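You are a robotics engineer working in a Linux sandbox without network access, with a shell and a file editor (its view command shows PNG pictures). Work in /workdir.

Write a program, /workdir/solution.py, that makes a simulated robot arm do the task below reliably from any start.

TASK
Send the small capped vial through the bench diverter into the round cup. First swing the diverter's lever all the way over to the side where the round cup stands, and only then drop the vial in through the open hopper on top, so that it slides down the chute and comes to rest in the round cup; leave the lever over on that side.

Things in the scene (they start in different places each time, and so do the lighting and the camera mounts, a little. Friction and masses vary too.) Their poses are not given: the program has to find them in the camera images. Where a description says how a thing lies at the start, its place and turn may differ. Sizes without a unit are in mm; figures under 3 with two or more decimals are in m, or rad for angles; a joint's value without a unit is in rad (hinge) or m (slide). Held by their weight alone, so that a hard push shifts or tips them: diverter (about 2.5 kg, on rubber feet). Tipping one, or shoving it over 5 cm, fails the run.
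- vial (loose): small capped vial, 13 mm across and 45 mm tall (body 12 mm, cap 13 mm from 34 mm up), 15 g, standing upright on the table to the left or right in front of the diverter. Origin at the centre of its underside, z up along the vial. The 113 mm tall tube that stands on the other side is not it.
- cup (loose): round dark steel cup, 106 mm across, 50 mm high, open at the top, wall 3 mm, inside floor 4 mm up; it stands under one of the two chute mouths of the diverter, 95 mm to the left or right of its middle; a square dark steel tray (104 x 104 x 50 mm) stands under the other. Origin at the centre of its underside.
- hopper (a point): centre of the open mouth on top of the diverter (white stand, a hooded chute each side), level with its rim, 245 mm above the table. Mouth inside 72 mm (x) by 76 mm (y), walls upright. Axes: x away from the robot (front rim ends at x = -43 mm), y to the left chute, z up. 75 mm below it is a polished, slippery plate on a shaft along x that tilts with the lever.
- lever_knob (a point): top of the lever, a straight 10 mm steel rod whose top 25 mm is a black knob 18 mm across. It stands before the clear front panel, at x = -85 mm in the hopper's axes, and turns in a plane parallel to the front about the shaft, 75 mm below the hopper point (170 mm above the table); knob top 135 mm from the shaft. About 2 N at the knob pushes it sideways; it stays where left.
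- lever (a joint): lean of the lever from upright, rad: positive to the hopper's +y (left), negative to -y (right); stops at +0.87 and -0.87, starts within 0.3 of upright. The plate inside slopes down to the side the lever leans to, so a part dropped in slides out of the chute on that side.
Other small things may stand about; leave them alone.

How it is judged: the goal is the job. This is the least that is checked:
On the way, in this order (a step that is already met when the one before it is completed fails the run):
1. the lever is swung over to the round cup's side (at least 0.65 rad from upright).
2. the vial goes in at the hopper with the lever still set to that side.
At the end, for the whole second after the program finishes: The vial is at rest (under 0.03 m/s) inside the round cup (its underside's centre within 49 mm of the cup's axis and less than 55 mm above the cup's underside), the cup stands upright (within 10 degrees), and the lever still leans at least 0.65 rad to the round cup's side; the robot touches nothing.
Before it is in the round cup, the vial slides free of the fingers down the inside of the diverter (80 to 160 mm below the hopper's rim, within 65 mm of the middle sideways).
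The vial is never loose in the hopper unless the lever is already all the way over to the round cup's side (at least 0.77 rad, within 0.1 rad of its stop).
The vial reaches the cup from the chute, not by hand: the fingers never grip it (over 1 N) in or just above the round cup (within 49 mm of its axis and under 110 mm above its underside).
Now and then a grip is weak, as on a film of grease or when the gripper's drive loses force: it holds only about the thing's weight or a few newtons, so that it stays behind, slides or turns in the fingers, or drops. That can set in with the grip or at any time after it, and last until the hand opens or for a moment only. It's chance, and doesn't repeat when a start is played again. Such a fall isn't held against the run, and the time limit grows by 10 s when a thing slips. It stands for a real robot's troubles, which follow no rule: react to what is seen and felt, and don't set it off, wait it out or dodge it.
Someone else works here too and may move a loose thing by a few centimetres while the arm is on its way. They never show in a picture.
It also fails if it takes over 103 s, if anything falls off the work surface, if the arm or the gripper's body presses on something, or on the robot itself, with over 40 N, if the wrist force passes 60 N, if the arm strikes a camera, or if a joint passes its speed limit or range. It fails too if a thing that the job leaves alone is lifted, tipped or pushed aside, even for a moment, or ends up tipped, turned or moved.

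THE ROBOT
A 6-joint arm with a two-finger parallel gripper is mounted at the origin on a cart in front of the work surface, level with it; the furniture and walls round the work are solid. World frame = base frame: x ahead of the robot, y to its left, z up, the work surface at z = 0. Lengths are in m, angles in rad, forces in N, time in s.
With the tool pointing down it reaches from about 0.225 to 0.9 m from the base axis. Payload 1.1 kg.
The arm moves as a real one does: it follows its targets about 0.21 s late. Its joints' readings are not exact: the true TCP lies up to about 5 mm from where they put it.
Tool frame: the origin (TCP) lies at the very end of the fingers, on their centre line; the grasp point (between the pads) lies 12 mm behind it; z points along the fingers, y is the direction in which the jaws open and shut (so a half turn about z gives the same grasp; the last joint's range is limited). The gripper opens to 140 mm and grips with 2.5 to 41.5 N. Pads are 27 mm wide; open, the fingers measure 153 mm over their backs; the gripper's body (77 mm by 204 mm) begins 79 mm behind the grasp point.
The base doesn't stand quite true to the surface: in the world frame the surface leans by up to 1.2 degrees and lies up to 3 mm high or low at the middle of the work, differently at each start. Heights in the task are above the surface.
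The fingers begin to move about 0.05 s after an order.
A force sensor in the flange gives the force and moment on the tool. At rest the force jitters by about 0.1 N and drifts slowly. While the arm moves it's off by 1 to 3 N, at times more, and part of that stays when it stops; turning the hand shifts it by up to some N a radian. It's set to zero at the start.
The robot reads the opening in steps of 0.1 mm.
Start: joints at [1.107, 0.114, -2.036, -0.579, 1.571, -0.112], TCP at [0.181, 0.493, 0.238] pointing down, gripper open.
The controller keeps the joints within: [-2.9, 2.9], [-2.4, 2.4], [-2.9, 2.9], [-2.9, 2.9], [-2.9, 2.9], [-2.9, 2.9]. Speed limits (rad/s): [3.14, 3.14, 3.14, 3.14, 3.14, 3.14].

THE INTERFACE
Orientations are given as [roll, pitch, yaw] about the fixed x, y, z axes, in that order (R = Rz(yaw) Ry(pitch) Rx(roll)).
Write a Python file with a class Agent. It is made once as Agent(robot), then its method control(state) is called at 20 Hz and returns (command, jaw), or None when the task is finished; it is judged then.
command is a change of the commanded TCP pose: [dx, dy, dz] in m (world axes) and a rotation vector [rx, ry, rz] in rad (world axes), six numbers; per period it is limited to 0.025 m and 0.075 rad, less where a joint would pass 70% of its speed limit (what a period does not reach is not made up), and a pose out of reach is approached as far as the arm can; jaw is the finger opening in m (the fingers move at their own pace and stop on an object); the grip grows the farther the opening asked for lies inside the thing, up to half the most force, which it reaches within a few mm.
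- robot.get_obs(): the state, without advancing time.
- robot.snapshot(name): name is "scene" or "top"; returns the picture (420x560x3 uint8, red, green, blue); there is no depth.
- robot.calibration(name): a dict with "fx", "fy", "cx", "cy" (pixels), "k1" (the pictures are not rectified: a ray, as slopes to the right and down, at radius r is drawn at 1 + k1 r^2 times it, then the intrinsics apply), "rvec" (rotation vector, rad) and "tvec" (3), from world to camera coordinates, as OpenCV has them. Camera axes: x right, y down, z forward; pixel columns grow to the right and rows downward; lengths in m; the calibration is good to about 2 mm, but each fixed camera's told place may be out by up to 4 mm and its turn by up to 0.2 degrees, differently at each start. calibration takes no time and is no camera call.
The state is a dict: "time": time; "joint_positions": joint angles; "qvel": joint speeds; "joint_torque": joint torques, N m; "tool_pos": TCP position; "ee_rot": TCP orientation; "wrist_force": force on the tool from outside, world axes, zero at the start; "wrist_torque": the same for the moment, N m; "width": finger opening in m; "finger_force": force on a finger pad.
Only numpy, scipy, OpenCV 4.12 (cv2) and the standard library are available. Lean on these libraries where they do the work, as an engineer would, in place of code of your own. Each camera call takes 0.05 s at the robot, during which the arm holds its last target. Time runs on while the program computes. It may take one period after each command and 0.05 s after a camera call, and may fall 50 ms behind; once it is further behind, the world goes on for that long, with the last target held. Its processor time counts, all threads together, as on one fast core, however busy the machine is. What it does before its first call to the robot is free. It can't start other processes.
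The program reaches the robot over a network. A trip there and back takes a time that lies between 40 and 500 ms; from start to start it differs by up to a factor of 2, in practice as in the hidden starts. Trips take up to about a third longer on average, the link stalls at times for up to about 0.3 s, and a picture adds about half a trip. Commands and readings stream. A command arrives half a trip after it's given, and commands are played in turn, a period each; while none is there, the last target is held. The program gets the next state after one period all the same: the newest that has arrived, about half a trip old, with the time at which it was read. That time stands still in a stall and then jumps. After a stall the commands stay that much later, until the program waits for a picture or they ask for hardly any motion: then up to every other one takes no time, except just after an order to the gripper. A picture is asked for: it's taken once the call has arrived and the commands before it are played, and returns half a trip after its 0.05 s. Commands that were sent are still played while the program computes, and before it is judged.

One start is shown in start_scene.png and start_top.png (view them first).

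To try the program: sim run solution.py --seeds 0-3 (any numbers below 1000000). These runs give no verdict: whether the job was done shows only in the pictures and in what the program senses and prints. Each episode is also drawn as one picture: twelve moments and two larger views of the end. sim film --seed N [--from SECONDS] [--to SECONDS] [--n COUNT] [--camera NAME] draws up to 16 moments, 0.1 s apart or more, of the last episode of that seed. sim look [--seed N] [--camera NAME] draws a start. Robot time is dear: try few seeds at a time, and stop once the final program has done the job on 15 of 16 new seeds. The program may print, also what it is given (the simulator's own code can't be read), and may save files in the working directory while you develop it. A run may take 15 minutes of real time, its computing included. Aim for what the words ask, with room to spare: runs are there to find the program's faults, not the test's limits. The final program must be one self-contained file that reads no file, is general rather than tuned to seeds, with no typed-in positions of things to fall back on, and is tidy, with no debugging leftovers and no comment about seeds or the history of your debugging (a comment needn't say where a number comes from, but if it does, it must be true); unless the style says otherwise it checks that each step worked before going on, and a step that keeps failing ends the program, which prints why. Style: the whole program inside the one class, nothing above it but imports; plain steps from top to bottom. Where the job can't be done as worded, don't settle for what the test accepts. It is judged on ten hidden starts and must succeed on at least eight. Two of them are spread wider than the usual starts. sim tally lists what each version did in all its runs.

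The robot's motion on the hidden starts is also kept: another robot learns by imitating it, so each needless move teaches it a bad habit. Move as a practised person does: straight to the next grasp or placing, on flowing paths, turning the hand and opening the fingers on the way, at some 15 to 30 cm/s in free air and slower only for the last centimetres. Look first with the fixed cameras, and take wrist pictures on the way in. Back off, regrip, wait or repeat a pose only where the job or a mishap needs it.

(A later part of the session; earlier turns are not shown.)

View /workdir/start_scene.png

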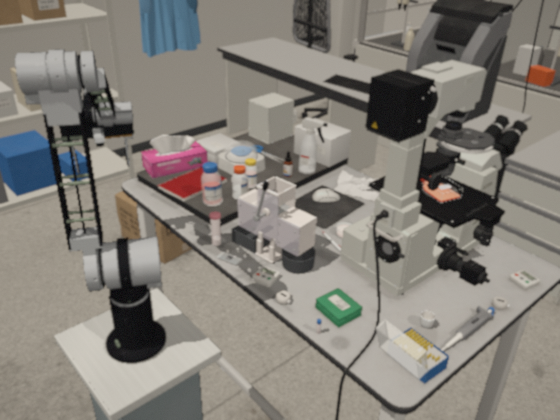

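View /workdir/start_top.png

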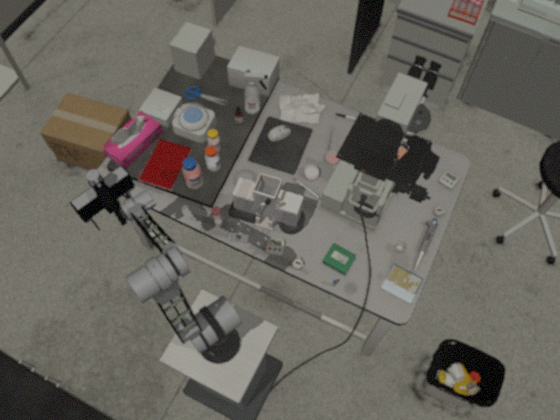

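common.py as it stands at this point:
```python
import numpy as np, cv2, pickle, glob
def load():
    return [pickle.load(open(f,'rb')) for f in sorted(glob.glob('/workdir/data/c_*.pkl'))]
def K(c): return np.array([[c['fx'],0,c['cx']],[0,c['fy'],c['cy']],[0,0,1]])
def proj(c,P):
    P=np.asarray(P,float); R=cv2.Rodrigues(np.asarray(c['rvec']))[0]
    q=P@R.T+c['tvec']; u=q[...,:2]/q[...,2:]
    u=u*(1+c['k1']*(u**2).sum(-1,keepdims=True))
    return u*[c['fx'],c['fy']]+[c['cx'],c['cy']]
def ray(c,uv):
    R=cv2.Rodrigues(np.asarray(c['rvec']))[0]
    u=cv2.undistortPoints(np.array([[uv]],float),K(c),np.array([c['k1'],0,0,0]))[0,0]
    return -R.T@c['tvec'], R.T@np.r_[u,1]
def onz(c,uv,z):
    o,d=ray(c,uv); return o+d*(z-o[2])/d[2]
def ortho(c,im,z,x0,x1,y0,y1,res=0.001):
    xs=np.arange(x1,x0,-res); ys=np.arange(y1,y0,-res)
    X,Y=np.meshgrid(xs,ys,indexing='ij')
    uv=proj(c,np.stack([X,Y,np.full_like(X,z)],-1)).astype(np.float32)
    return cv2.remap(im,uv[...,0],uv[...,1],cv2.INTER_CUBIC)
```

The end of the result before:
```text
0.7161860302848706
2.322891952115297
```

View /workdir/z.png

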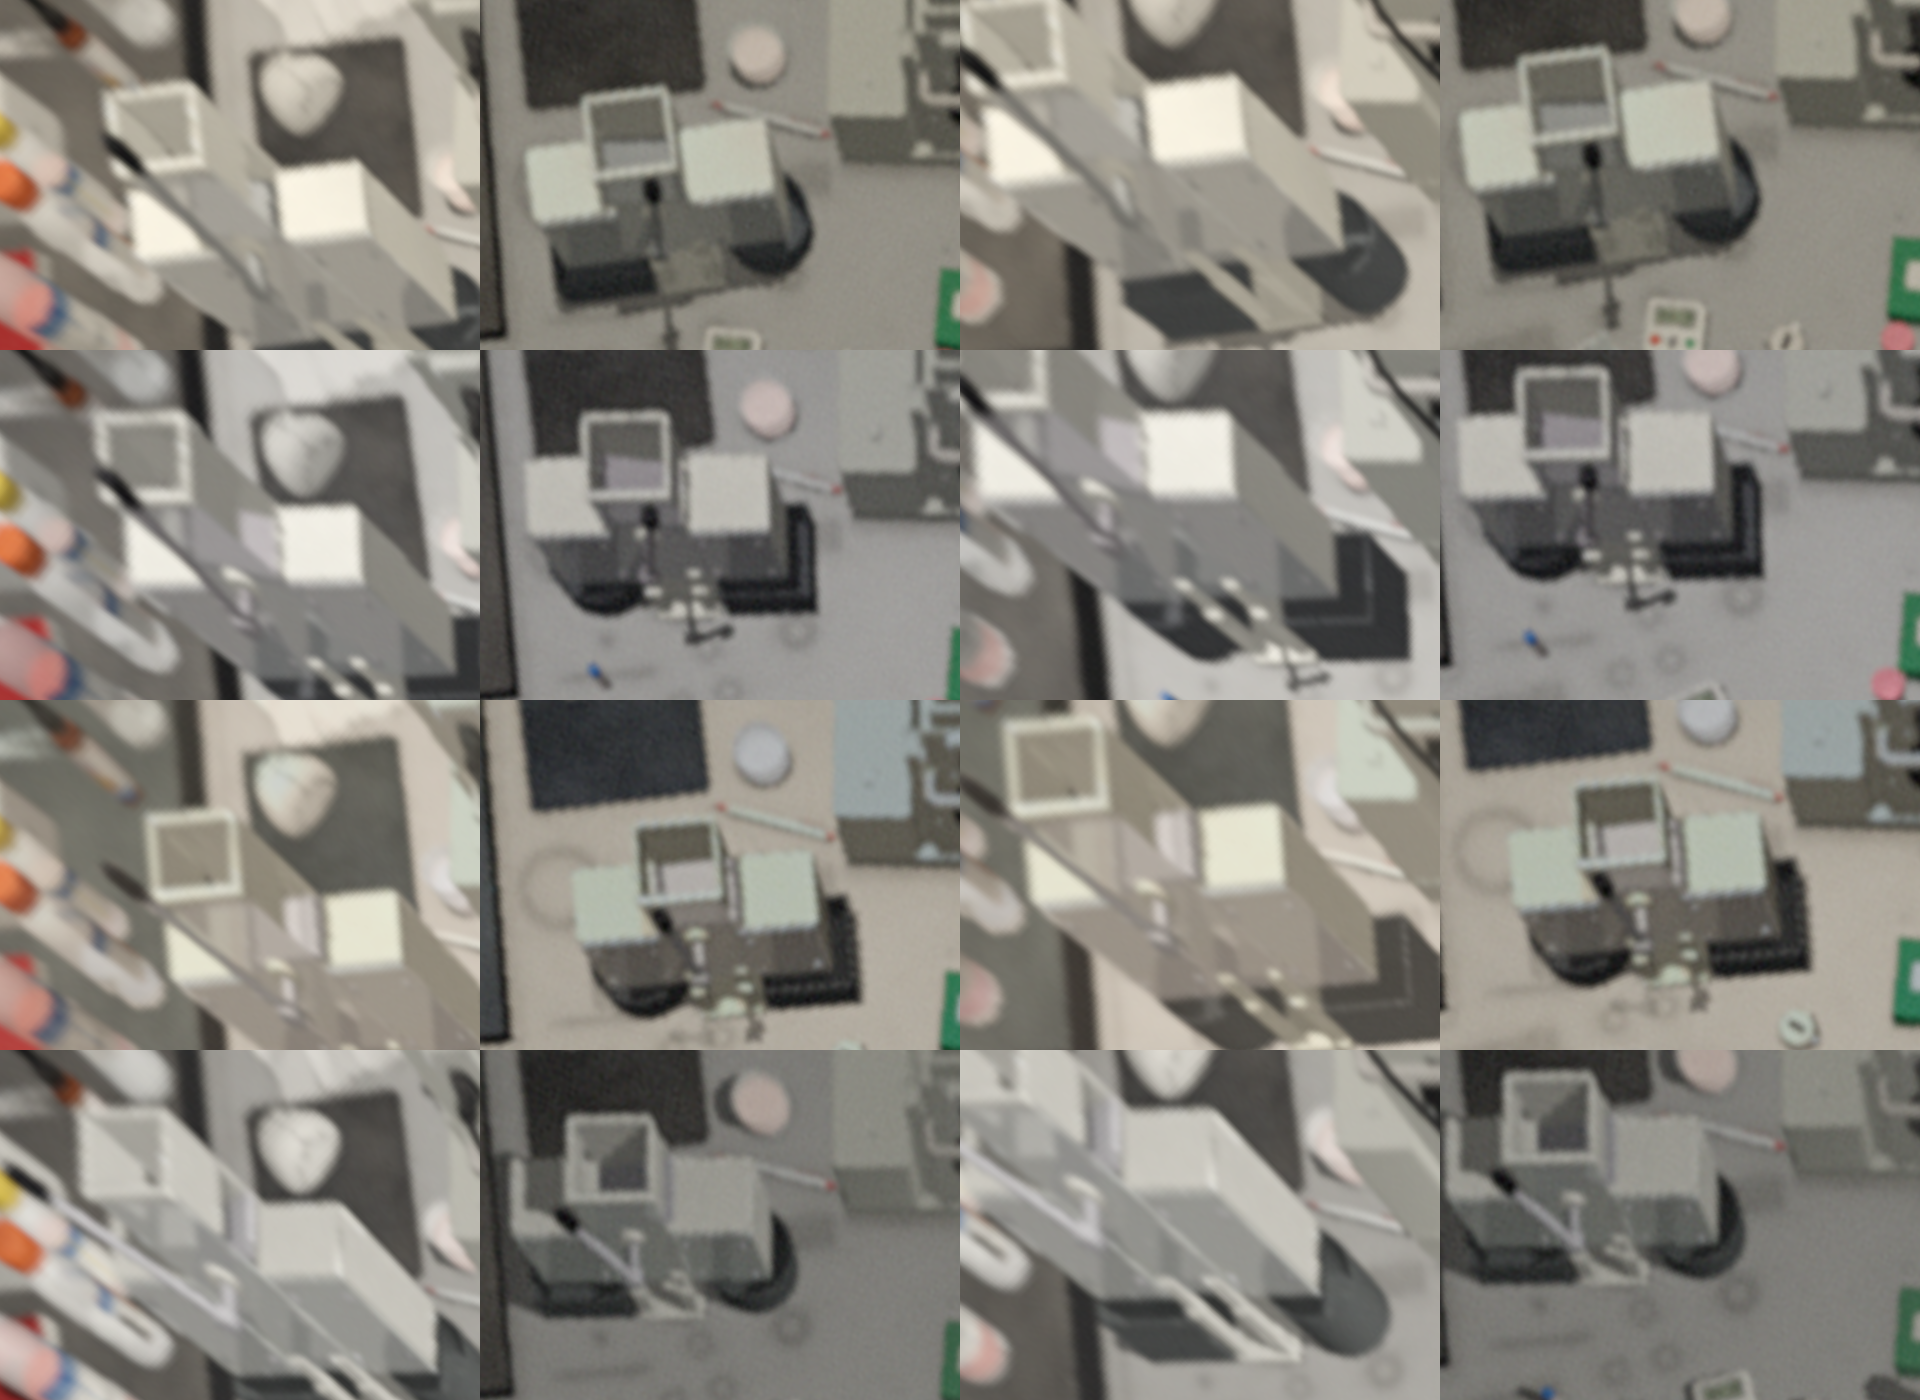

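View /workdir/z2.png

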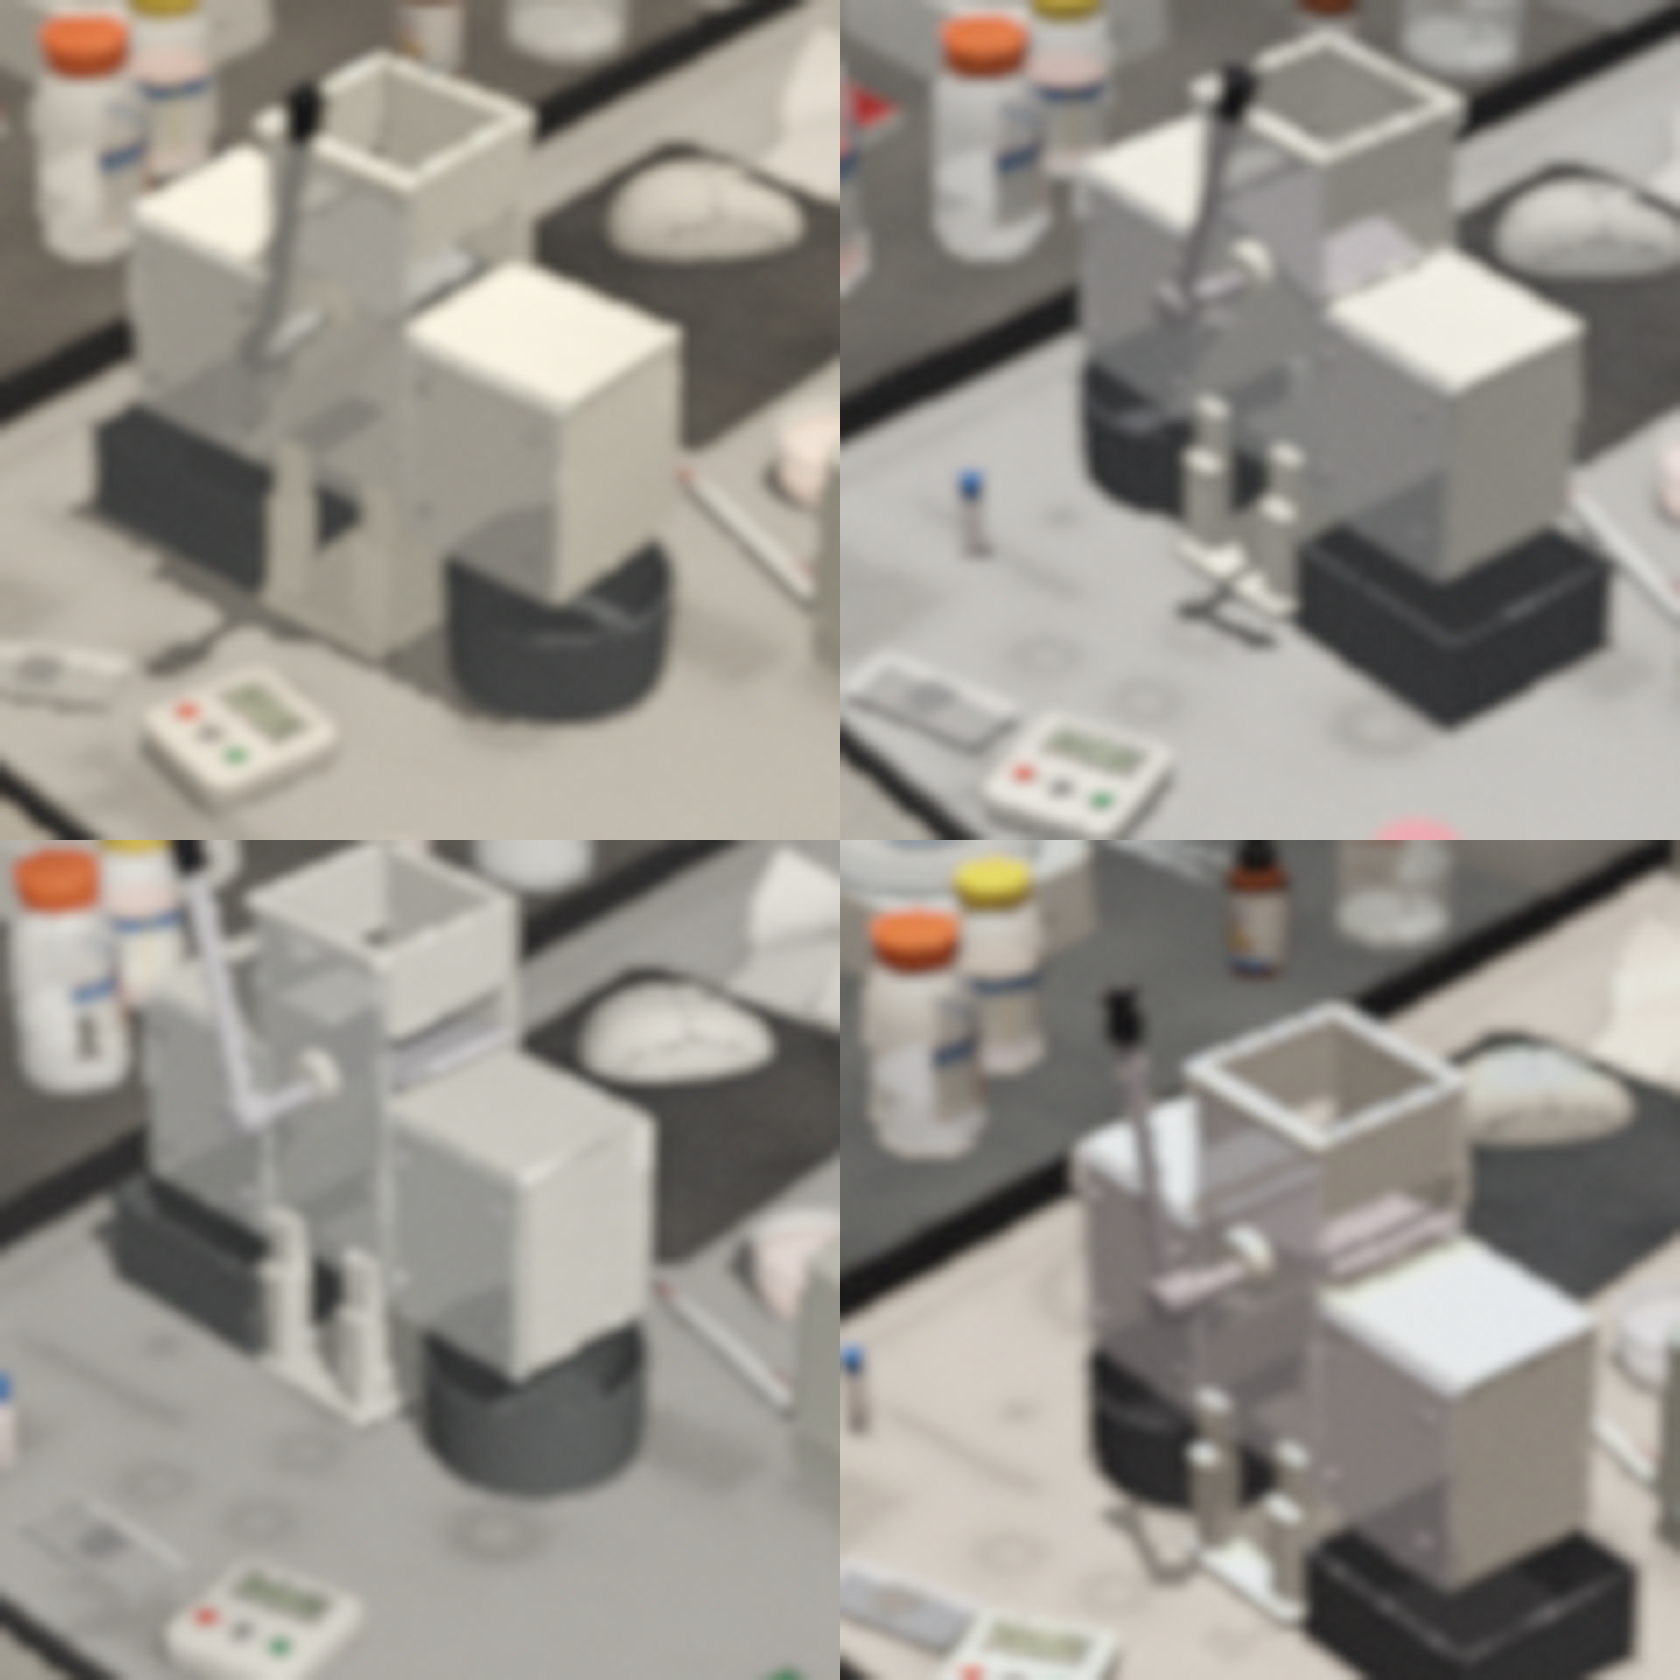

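```bash
cd /workdir; cat > v1.py <<'E'
from common import *
from scipy import ndimage as ni, optimize as op
import time
def seg(a,b,n,step=.006):
    a,b=np.array(a,float),np.array(b,float);k=max(2,int(np.linalg.norm(b-a)/step))
    t=(np.arange(k)+.5)/k
    return a+np.outer(.1+.8*t,b-a),np.tile(n,(k,1))
def rect(x0,x1,y0,y1,z,s=1,sides='fblr'):
    o={'f':((x0,y0,z),(x0,y1,z),(s,0,0)),'b':((x1,y0,z),(x1,y1,z),(-s,0,0)),'r':((x0,y0,z),(x1,y0,z),(0,s,0)),'l':((x0,y1,z),(x1,y1,z),(0,-s,0))}
    return [seg(*o[k]) for k in sides]
def model(hz=.165,hy=.128,hx=.043):
    S=rect(-.044,.044,-.046,.046,.245)+rect(-.035,.035,-.037,.037,.245,-1)+rect(-hx,hx,-hy,-.044,hz,sides='fbr')+rect(-hx,hx,.06,hy,hz,sides='fl')
    return np.vstack([s[0] for s in S]),np.vstack([s[1] for s in S]).astype(float)
def place(P,p):
    c,s=np.cos(p[3]),np.sin(p[3]);return P@np.array([[c,s,0],[-s,c,0],[0,0,1]])+p[:3]
def gray(im): return np.log(im.astype(np.float32).mean(2)+10)
def samp(g,uv): return ni.map_coordinates(g,[uv[...,1],uv[...,0]],order=1,mode='nearest')
def score(V,M,p,e=.003):
    P,N=M;t=0
    for c,g in V:
        t+=np.tanh((samp(g,proj(c,place(P+e*N,p)))-samp(g,proj(c,place(P-e*N,p))))/.15).mean()
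    return t/len(V)
def coarse(V,M):
    res=.004;x0,x1,y0,y1=.2,.9,-.4,.4
    xs=np.arange(x1,x0,-res); ys=np.arange(y1,y0,-res)
    P,N=M;G={}
    for z in np.unique(P[:,2]):
        gx=gy=0
        for c,g in V:
            o=ortho(c,g,z,x0,x1,y0,y1,res)
            a,b=np.gradient(o);m=np.hypot(a,b)+.05
            gx=gx-a/m;gy=gy-b/m
        G[z]=np.dstack([gx,gy]).astype(np.float32)
    best=[]
    for yaw in np.arange(-.6,.61,.05):
        Q=place(P,np.r_[0,0,0,yaw]);Nn=place(N,np.r_[0,0,0,yaw]);S=0
        for z in G:
            m=P[:,2]==z;T=np.zeros((81,81,2),np.float32)
            np.add.at(T,(40-np.round(Q[m,0]/res).astype(int),40-np.round(Q[m,1]/res).astype(int)),Nn[m,:2])
            S=S+cv2.matchTemplate(G[z],T,cv2.TM_CCORR)
        i,j=np.unravel_index(S.argmax(),S.shape)
        best.append((S[i,j]/len(P),xs[i+40],ys[j+40],0,yaw))
    return max(best)
def refine(V,M,p):
    sc=np.array([.003,.003,.003,.03])
    r=op.minimize(lambda u:-score(V,M,p+u*sc),np.zeros(4),method='Nelder-Mead',options=dict(initial_simplex=np.vstack([np.zeros(4),np.eye(4)]),xatol=.05,fatol=1e-3))
    return p+r.x*sc,-r.fun
if __name__=='__main__':
  D=load();M=model();out=[]
  for i,d in enumerate(D):
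    V=[(d[n+'_cal'],gray(d[n][0])) for n in('scene','top')]
    t=time.time();b=coarse(V,M);p,s=refine(V,M,np.array(b[1:]));out.append(p)
    print(i,np.round(b,3),p.round(4),round(s,2),round(time.time()-t,2))
  np.save('poses.npy',out)
  rows=[]
  for z in (.245,.165,.05,0.):
   t=[]
   for n in('scene','top'):
    a=0
    X,Y=np.meshgrid(np.arange(.1,-.1,-.0005),np.arange(.2,-.2,-.0005),indexing='ij')
    for d,p in zip(D,out):
        uv=proj(d[n+'_cal'],place(np.stack([X,Y,X*0+z],-1),p)).astype(np.float32)
        a=a+cv2.remap(d[n][0],uv[...,0],uv[...,1],cv2.INTER_CUBIC)/len(D)
    a=a.astype(np.uint8).copy();a[::40,::4]=(255,0,0);a[::4,::40]=(255,0,0)
    t.append(a)
   rows.append(cv2.hconcat(t))
  cv2.imwrite('z.png',cv2.vconcat(rows)[...,::-1])
E
python3 v1.py
```

View /workdir/z.png

```text
0 [1.063 0.568 0.092 0.    0.1  ] [ 0.5698  0.092  -0.0017  0.119 ] 0.65 0.11
1 [ 1.095  0.54   0.068  0.    -0.2  ] [ 0.5347  0.0641  0.0043 -0.1603] 0.73 0.11
2 [ 1.043  0.532  0.056  0.    -0.15 ] [ 0.5316  0.0581 -0.0015 -0.1417] 0.64 0.11
3 [1.243 0.596 0.096 0.    0.05 ] [0.5942 0.0965 0.0009 0.0264] 0.75 0.11
4 [ 1.072  0.572 -0.     0.    -0.15 ] [ 0.5672 -0.0026  0.0048 -0.1408] 0.72 0.11
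5 [ 1.24   0.556  0.012  0.    -0.05 ] [ 0.5552  0.0108 -0.     -0.0747] 0.75 0.11
6 [ 1.086  0.56   0.068  0.    -0.05 ] [ 0.5552  0.0642  0.0044 -0.054 ] 0.69 0.11
7 [ 1.291  0.576  0.096  0.    -0.1  ] [ 0.5796  0.0984 -0.0033 -0.0876] 0.8 0.11
8 [1.112 0.544 0.048 0.    0.1  ] [0.5428 0.0458 0.0018 0.0928] 0.66 0.11
9 [1.178 0.584 0.096 0.    0.1  ] [0.5825 0.0953 0.0022 0.0764] 0.73 0.11
10 [ 0.931  0.528  0.02   0.    -0.1  ] [ 0.5208  0.016   0.0066 -0.1119] 0.65 0.11
11 [ 1.184  0.516 -0.02   0.    -0.15 ] [ 0.5202 -0.0185 -0.0033 -0.134 ] 0.76 0.12
12 [ 1.139  0.536 -0.012  0.    -0.1  ] [ 0.5383 -0.0111 -0.0017 -0.081 ] 0.71 0.11
13 [ 1.238  0.576  0.08   0.    -0.1  ] [ 0.5776  0.0834 -0.0039 -0.0888] 0.81 0.11
14 [1.028 0.524 0.064 0.    0.1  ] [0.5225 0.0624 0.0027 0.1161] 0.6 0.11
15 [ 0.995  0.564  0.008  0.    -0.15 ] [ 0.5672  0.0085 -0.003  -0.145 ] 0.62 0.11
16 [ 1.217  0.52   0.072  0.    -0.05 ] [ 0.5163  0.0699  0.0038 -0.0511] 0.75 0.12
17 [ 1.161  0.564  0.06   0.    -0.1  ] [ 0.5629  0.0575  0.0011 -0.1096] 0.71 0.12
18 [ 0.942  0.596  0.1    0.    -0.05 ] [ 0.5902  0.092   0.0087 -0.0437] 0.78 0.12
19 [ 0.649  0.536  0.012  0.    -0.15 ] [ 0.5446  0.016  -0.0128 -0.1375] 0.69 0.12
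20 [0.853 0.596 0.108 0.    0.05 ] [0.5901 0.1058 0.0062 0.0276] 0.57 0.11
21 [ 1.144  0.532  0.008  0.    -0.1  ] [ 0.5272  0.004   0.0059 -0.1312] 0.78 0.11
22 [0.838 0.608 0.096 0.    0.   ] [ 0.6115  0.1012 -0.0092  0.0381] 0.7 0.11
23 [ 0.901  0.524  0.04   0.    -0.1  ] [ 0.5208  0.0405  0.0046 -0.1082] 0.61 0.11
```

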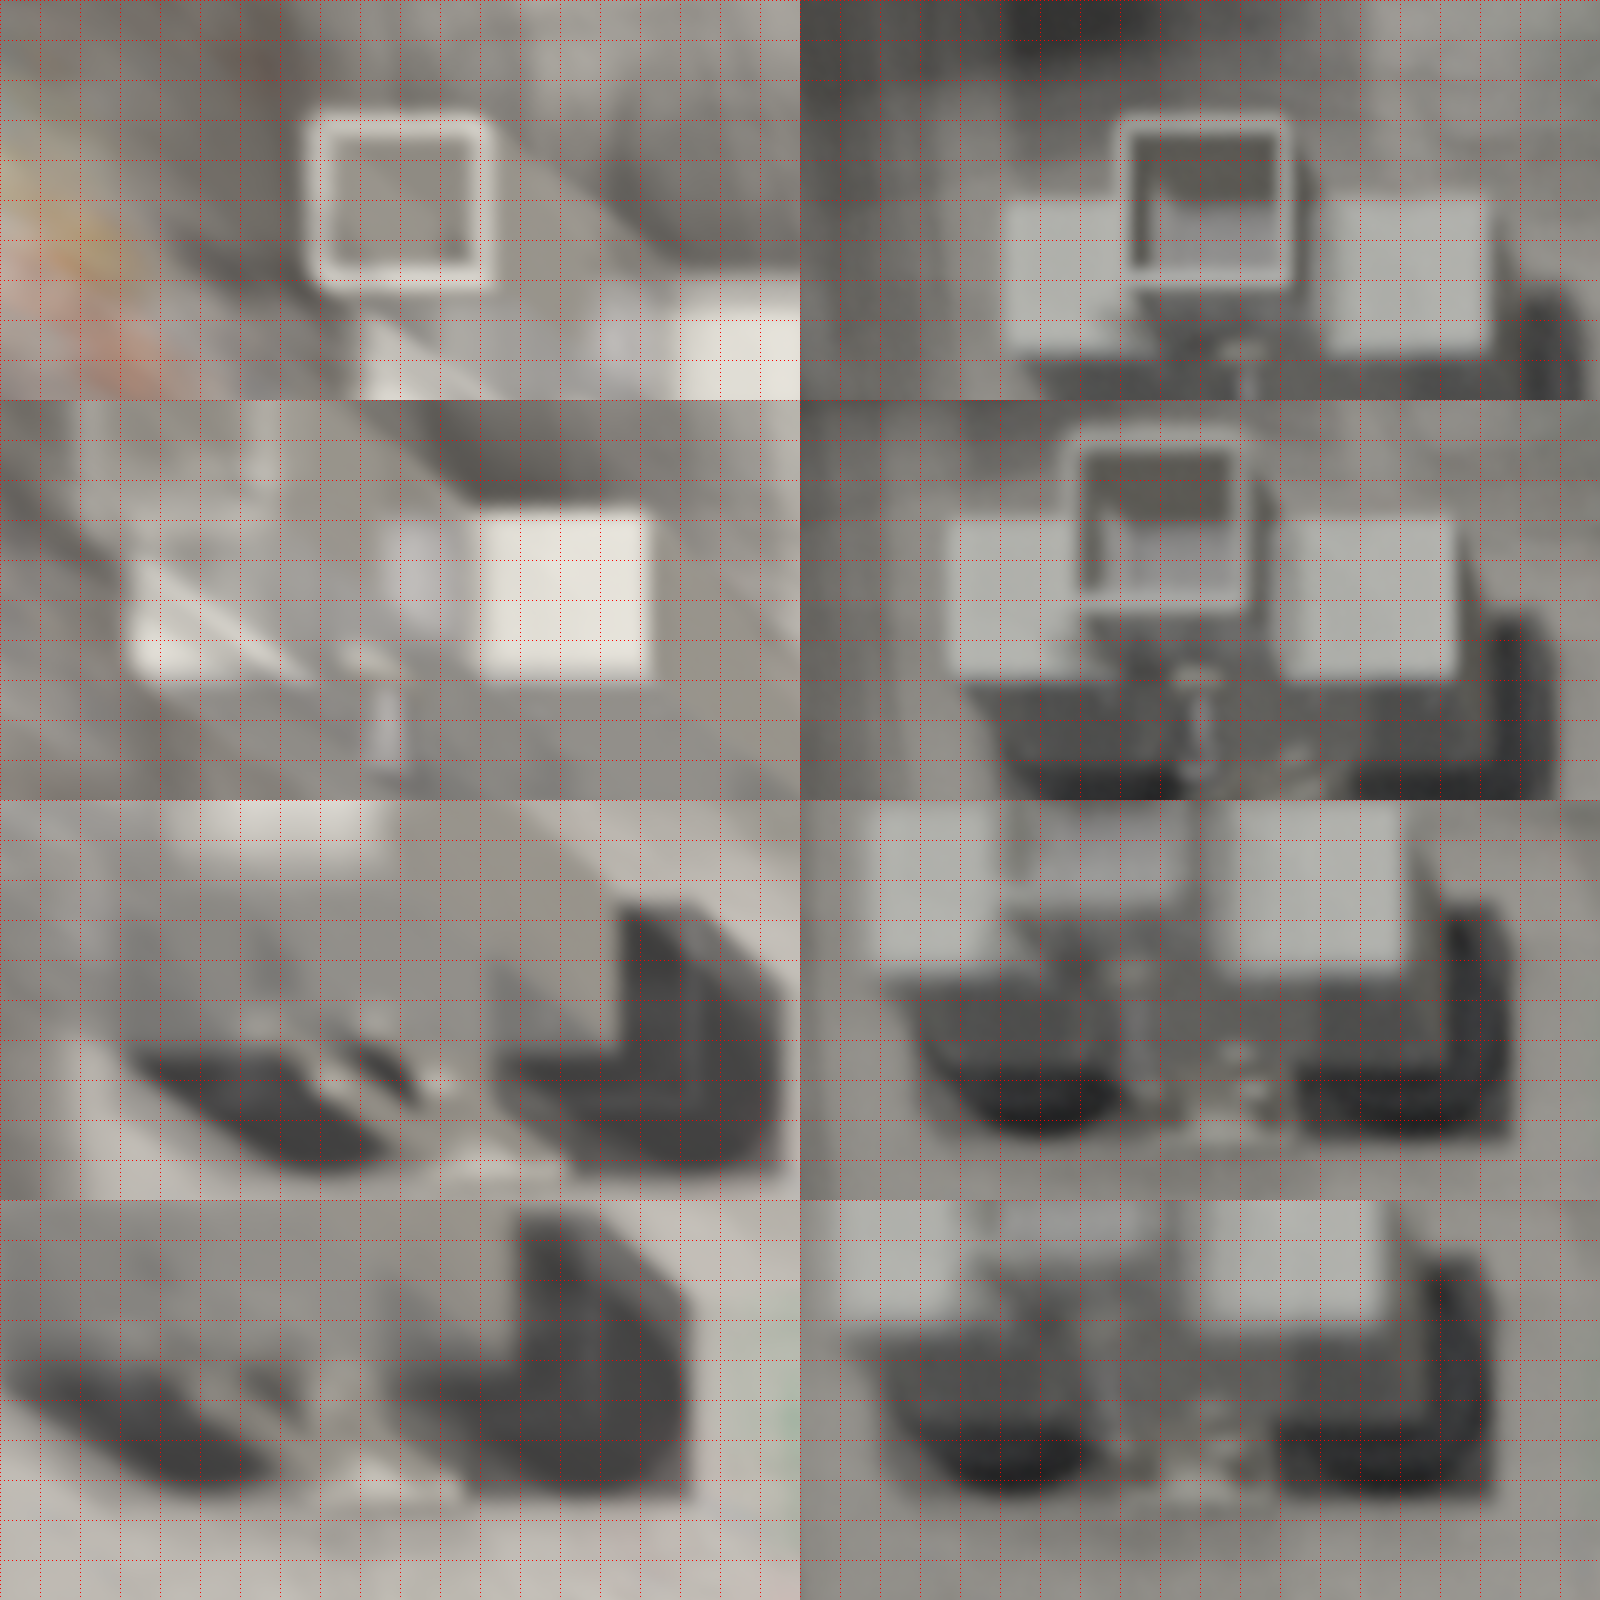

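```bash
cd /workdir; cat > v2.py <<'E'
from v1 import *
D=load();M=model(.168,.130,.042)
def fit(V,p):
    sc=np.array([.003,.003,.03])
    f=lambda u:p+np.insert(u*sc,2,0)
    r=op.minimize(lambda u:-score(V,M,f(u)),np.zeros(3),method='Nelder-Mead',options=dict(initial_simplex=np.vstack([np.zeros(3),np.eye(3)]),xatol=.05,fatol=1e-3))
    return f(r.x),-r.fun
def rnd(s):
    a=np.radians(np.linspace(130,270 if s<0 else 215,25));n=np.c_[np.cos(a),np.sin(a),0*a]
    return n*.053+[0,s*.095,0],n
def sq(s):
    S=rect(-.052,.052,s*.095-.052,s*.095+.052,0,-1,'fr' if s<0 else 'f')
    return np.vstack([s[0] for s in S]),np.vstack([s[1] for s in S]).astype(float)
out=[];tiles=[]
for i,d in enumerate(D):
    V=[(d[n+'_cal'],gray(d[n][0])) for n in('scene','top')]
    b=coarse(V,M);p0=np.array(b[1:]);p,_=fit(V,p0);ps=[fit([v],p) for v in V]
    out.append([p,ps[0][0],ps[1][0]])
    sc=[[round(np.mean([score([v],m(s),q[0],.004) for v,q in zip(V,ps)]),2) for m in(rnd,sq)] for s in(-1,1)]
    an=np.arange(-1,1,.01);A=[]
    for (c,g),(q,_) in zip(V,ps):
        ax=np.c_[0*an,np.sin(an),np.cos(an)]
        P=np.array([-.085,0,.17])+ax[:,None]*np.array([.116,.122,.128])[:,None]
        uv=proj(c,place(P,q));bh=cv2.morphologyEx(g,cv2.MORPH_BLACKHAT,cv2.getStructuringElement(cv2.MORPH_ELLIPSE,(11,11)))
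        A.append(ni.gaussian_filter1d(samp(bh,uv).mean(1),3))
    # vial
    cands=[]
    for n in('scene','top'):
        im=cv2.GaussianBlur(d[n][0].astype(np.float32),(0,0),1);bl=(im[...,2]-im[...,0])/(im.sum(2)/3+30)
        bl=cv2.morphologyEx(bl,cv2.MORPH_TOPHAT,np.ones((9,9)))
        cands.append(ortho(d[n+'_cal'],bl,.04,.25,.55,-.45,.45,.001))
    S=np.minimum(*[cv2.dilate(c,np.ones((9,9))) for c in cands]);k=np.unravel_index(S.argmax(),S.shape)
    vs=[]
    for c in cands:
        m=np.zeros_like(c);m[max(0,k[0]-25):k[0]+25,k[1]-25:k[1]+25]=1;w=np.clip(c*m-.5*(c*m).max(),0,9);r=ni.center_of_mass(w);vs.append([.55-r[0]*.001,.45-r[1]*.001,(c*m).max(),(c*(1-m)).max()])
    vs=np.array(vs);v=vs[:,:2].mean(0);loc=place(np.r_[v-p[:2],0],np.r_[0,0,0,-p[3]])
    print(i,p[[0,1,3]].round(3),((ps[0][0]-ps[1][0])*1000)[[0,1,3]].round(),[round(q[1],2) for q in ps][0],np.round([sc[0][0]+sc[1][1]-sc[0][1]-sc[1][0]],2),'lev',[(float(round(an[a.argmax()],2)),round(float(a.max()),2)) for a in A],'vial',v.round(3),loc[:2].round(3),((vs[0]-vs[1])[:2]*1000).round(),vs[:,2:].round(2).ravel())
np.save('poses.npy',out)
E
python3 v2.py
```

```text
0 [0.568 0.091 0.11 ] [ 4. -5. 11.] 0.62 [0.73] lev [(-0.23, 1.33), (-0.22, 1.25)] vial [0.38  0.339] [-0.16   0.268] [ 7. -1.] [0.34 0.22 0.32 0.31]
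1 [ 0.538  0.067 -0.166] [ 1.  7. -9.] 0.73 [0.69] lev [(0.1, 0.78), (0.09, 1.29)] vial [0.436 0.253] [-0.131  0.166] [ 4. 14.] [0.3  0.16 0.36 0.3 ]
2 [ 0.53   0.057 -0.149] [-7.  4.  6.] 0.77 [0.44] lev [(-0.27, 1.4), (-0.27, 1.1)] vial [ 0.415 -0.145] [-0.084 -0.217] [-7.  2.] [0.45 0.22 0.38 0.33]
3 [0.594 0.097 0.02 ] [-2.  2. 12.] 0.73 [-0.39] lev [(-0.3, 1.34), (-0.3, 1.02)] vial [0.469 0.192] [-0.124  0.098] [-0.  1.] [0.3  0.22 0.35 0.28]
4 [ 0.571  0.001 -0.147] [ 2.  6. 34.] 0.77 [-0.56] lev [(-0.1, 0.63), (-0.12, 1.29)] vial [0.471 0.242] [-0.134  0.224] [2. 8.] [0.3  0.16 0.34 0.32]
5 [ 0.555  0.01  -0.064] [-2.  1. -7.] 0.83 [-0.81] lev [(0.2, 1.08), (0.21, 1.32)] vial [0.46  0.237] [-0.108  0.22 ] [2. 7.] [0.32 0.21 0.35 0.31]
6 [ 0.559  0.067 -0.058] [2. 5. 1.] 0.75 [0.85] lev [(-0.24, 0.64), (-0.25, 0.67)] vial [ 0.464 -0.12 ] [-0.084 -0.192] [3. 7.] [0.36 0.17 0.32 0.19]
7 [ 0.576  0.096 -0.084] [-5. -3.  8.] 0.81 [-0.52] lev [(0.06, 0.8), (0.04, 1.17)] vial [0.382 0.334] [-0.214  0.221] [-1.  3.] [0.28 0.18 0.35 0.3 ]
8 [0.544 0.047 0.087] [ 4. -0. 31.] 0.81 [-0.61] lev [(0.06, 0.57), (0.03, 1.26)] vial [0.385 0.304] [-0.135  0.27 ] [7. 4.] [0.28 0.15 0.32 0.34]
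9 [0.583 0.097 0.06 ] [-6.  5. 21.] 0.85 [0.59] lev [(0.24, 1.18), (0.23, 1.27)] vial [0.39  0.332] [-0.179  0.246] [-4. 10.] [0.31 0.22 0.35 0.29]
10 [ 0.525  0.02  -0.118] [ 6.  6. 26.] 0.65 [0.74] lev [(-0.1, 0.46), (-0.12, 0.77)] vial [0.401 0.279] [-0.154  0.243] [ 8. 10.] [0.29 0.17 0.34 0.22]
11 [ 0.517 -0.021 -0.138] [-2. -3.  3.] 0.69 [-0.65] lev [(0.21, 1.0), (0.23, 1.32)] vial [ 0.38  -0.163] [-0.115 -0.16 ] [ 0. -2.] [0.53 0.22 0.34 0.36]
12 [ 0.537 -0.012 -0.081] [-4.  1.  0.] 0.81 [-0.84] lev [(0.26, 0.99), (0.27, 0.93)] vial [ 0.371 -0.335] [-0.139 -0.335] [-3.  2.] [0.55 0.22 0.34 0.21]
13 [ 0.573  0.08  -0.091] [-4. -4. 38.] 0.86 [0.4] lev [(-0.03, 1.1), (-0.05, 1.32)] vial [0.398 0.326] [-0.197  0.229] [-4. -8.] [0.34 0.22 0.32 0.29]
14 [0.524 0.063 0.111] [ 4.  1. 11.] 0.58 [-0.68] lev [(-0.22, 0.72), (-0.22, 1.06)] vial [ 0.449 -0.141] [-0.098 -0.195] [6. 2.] [0.35 0.15 0.36 0.28]
15 [ 0.564  0.007 -0.138] [ 3. -7.  1.] 0.76 [-0.37] lev [(-0.17, 1.04), (-0.18, 0.65)] vial [ 0.378 -0.184] [-0.158 -0.215] [ 3. -8.] [0.48 0.21 0.31 0.18]
16 [ 0.519  0.073 -0.059] [ 3.  4. 16.] 0.74 [-0.48] lev [(-0.1, 1.3), (-0.11, 0.77)] vial [ 0.37  -0.315] [-0.126 -0.396] [2. 0.] [0.51 0.23 0.34 0.17]
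17 [ 0.563  0.058 -0.118] [ 5. -3. 14.] 0.79 [0.21] lev [(0.06, 0.66), (0.04, 1.33)] vial [ 0.381 -0.262] [-0.143 -0.339] [ 4. -7.] [0.39 0.17 0.36 0.28]
18 [ 0.596  0.099 -0.047] [ 6.  8. 19.] 0.82 [-0.67] lev [(0.11, 1.13), (0.09, 1.34)] vial [0.507 0.227] [-0.096  0.124] [ 8. 11.] [0.29 0.21 0.34 0.3 ]
19 [ 0.536  0.01  -0.141] [-12. -11.  24.] 0.76 [-0.56] lev [(-0.09, 1.03), (-0.12, 0.95)] vial [0.384 0.292] [-0.19   0.258] [-9. -8.] [0.35 0.22 0.3  0.3 ]
20 [0.594 0.109 0.032] [ 7.  4. -2.] 0.45 [0.37] lev [(0.3, 1.27), (0.26, 1.44)] vial [0.409 0.171] [-0.183  0.067] [5. 2.] [0.44 0.21 0.45 0.36]
21 [ 0.532  0.008 -0.142] [ 2.  7. 17.] 0.81 [-0.72] lev [(-0.04, 1.12), (-0.06, 0.63)] vial [ 0.404 -0.303] [-0.082 -0.326] [5. 7.] [0.52 0.22 0.37 0.24]
22 [0.606 0.095 0.024] [-12.  -7.  16.] 0.74 [-0.65] lev [(0.16, 0.51), (0.15, 1.43)] vial [0.414 0.244] [-0.188  0.154] [-6. -2.] [0.3  0.12 0.35 0.31]
23 [ 0.524  0.042 -0.111] [-2.  9.  6.] 0.68 [-0.5] lev [(0.07, 0.73), (0.07, 1.15)] vial [0.388 0.231] [-0.156  0.172] [-3.  7.] [0.32 0.19 0.4  0.3 ]
```

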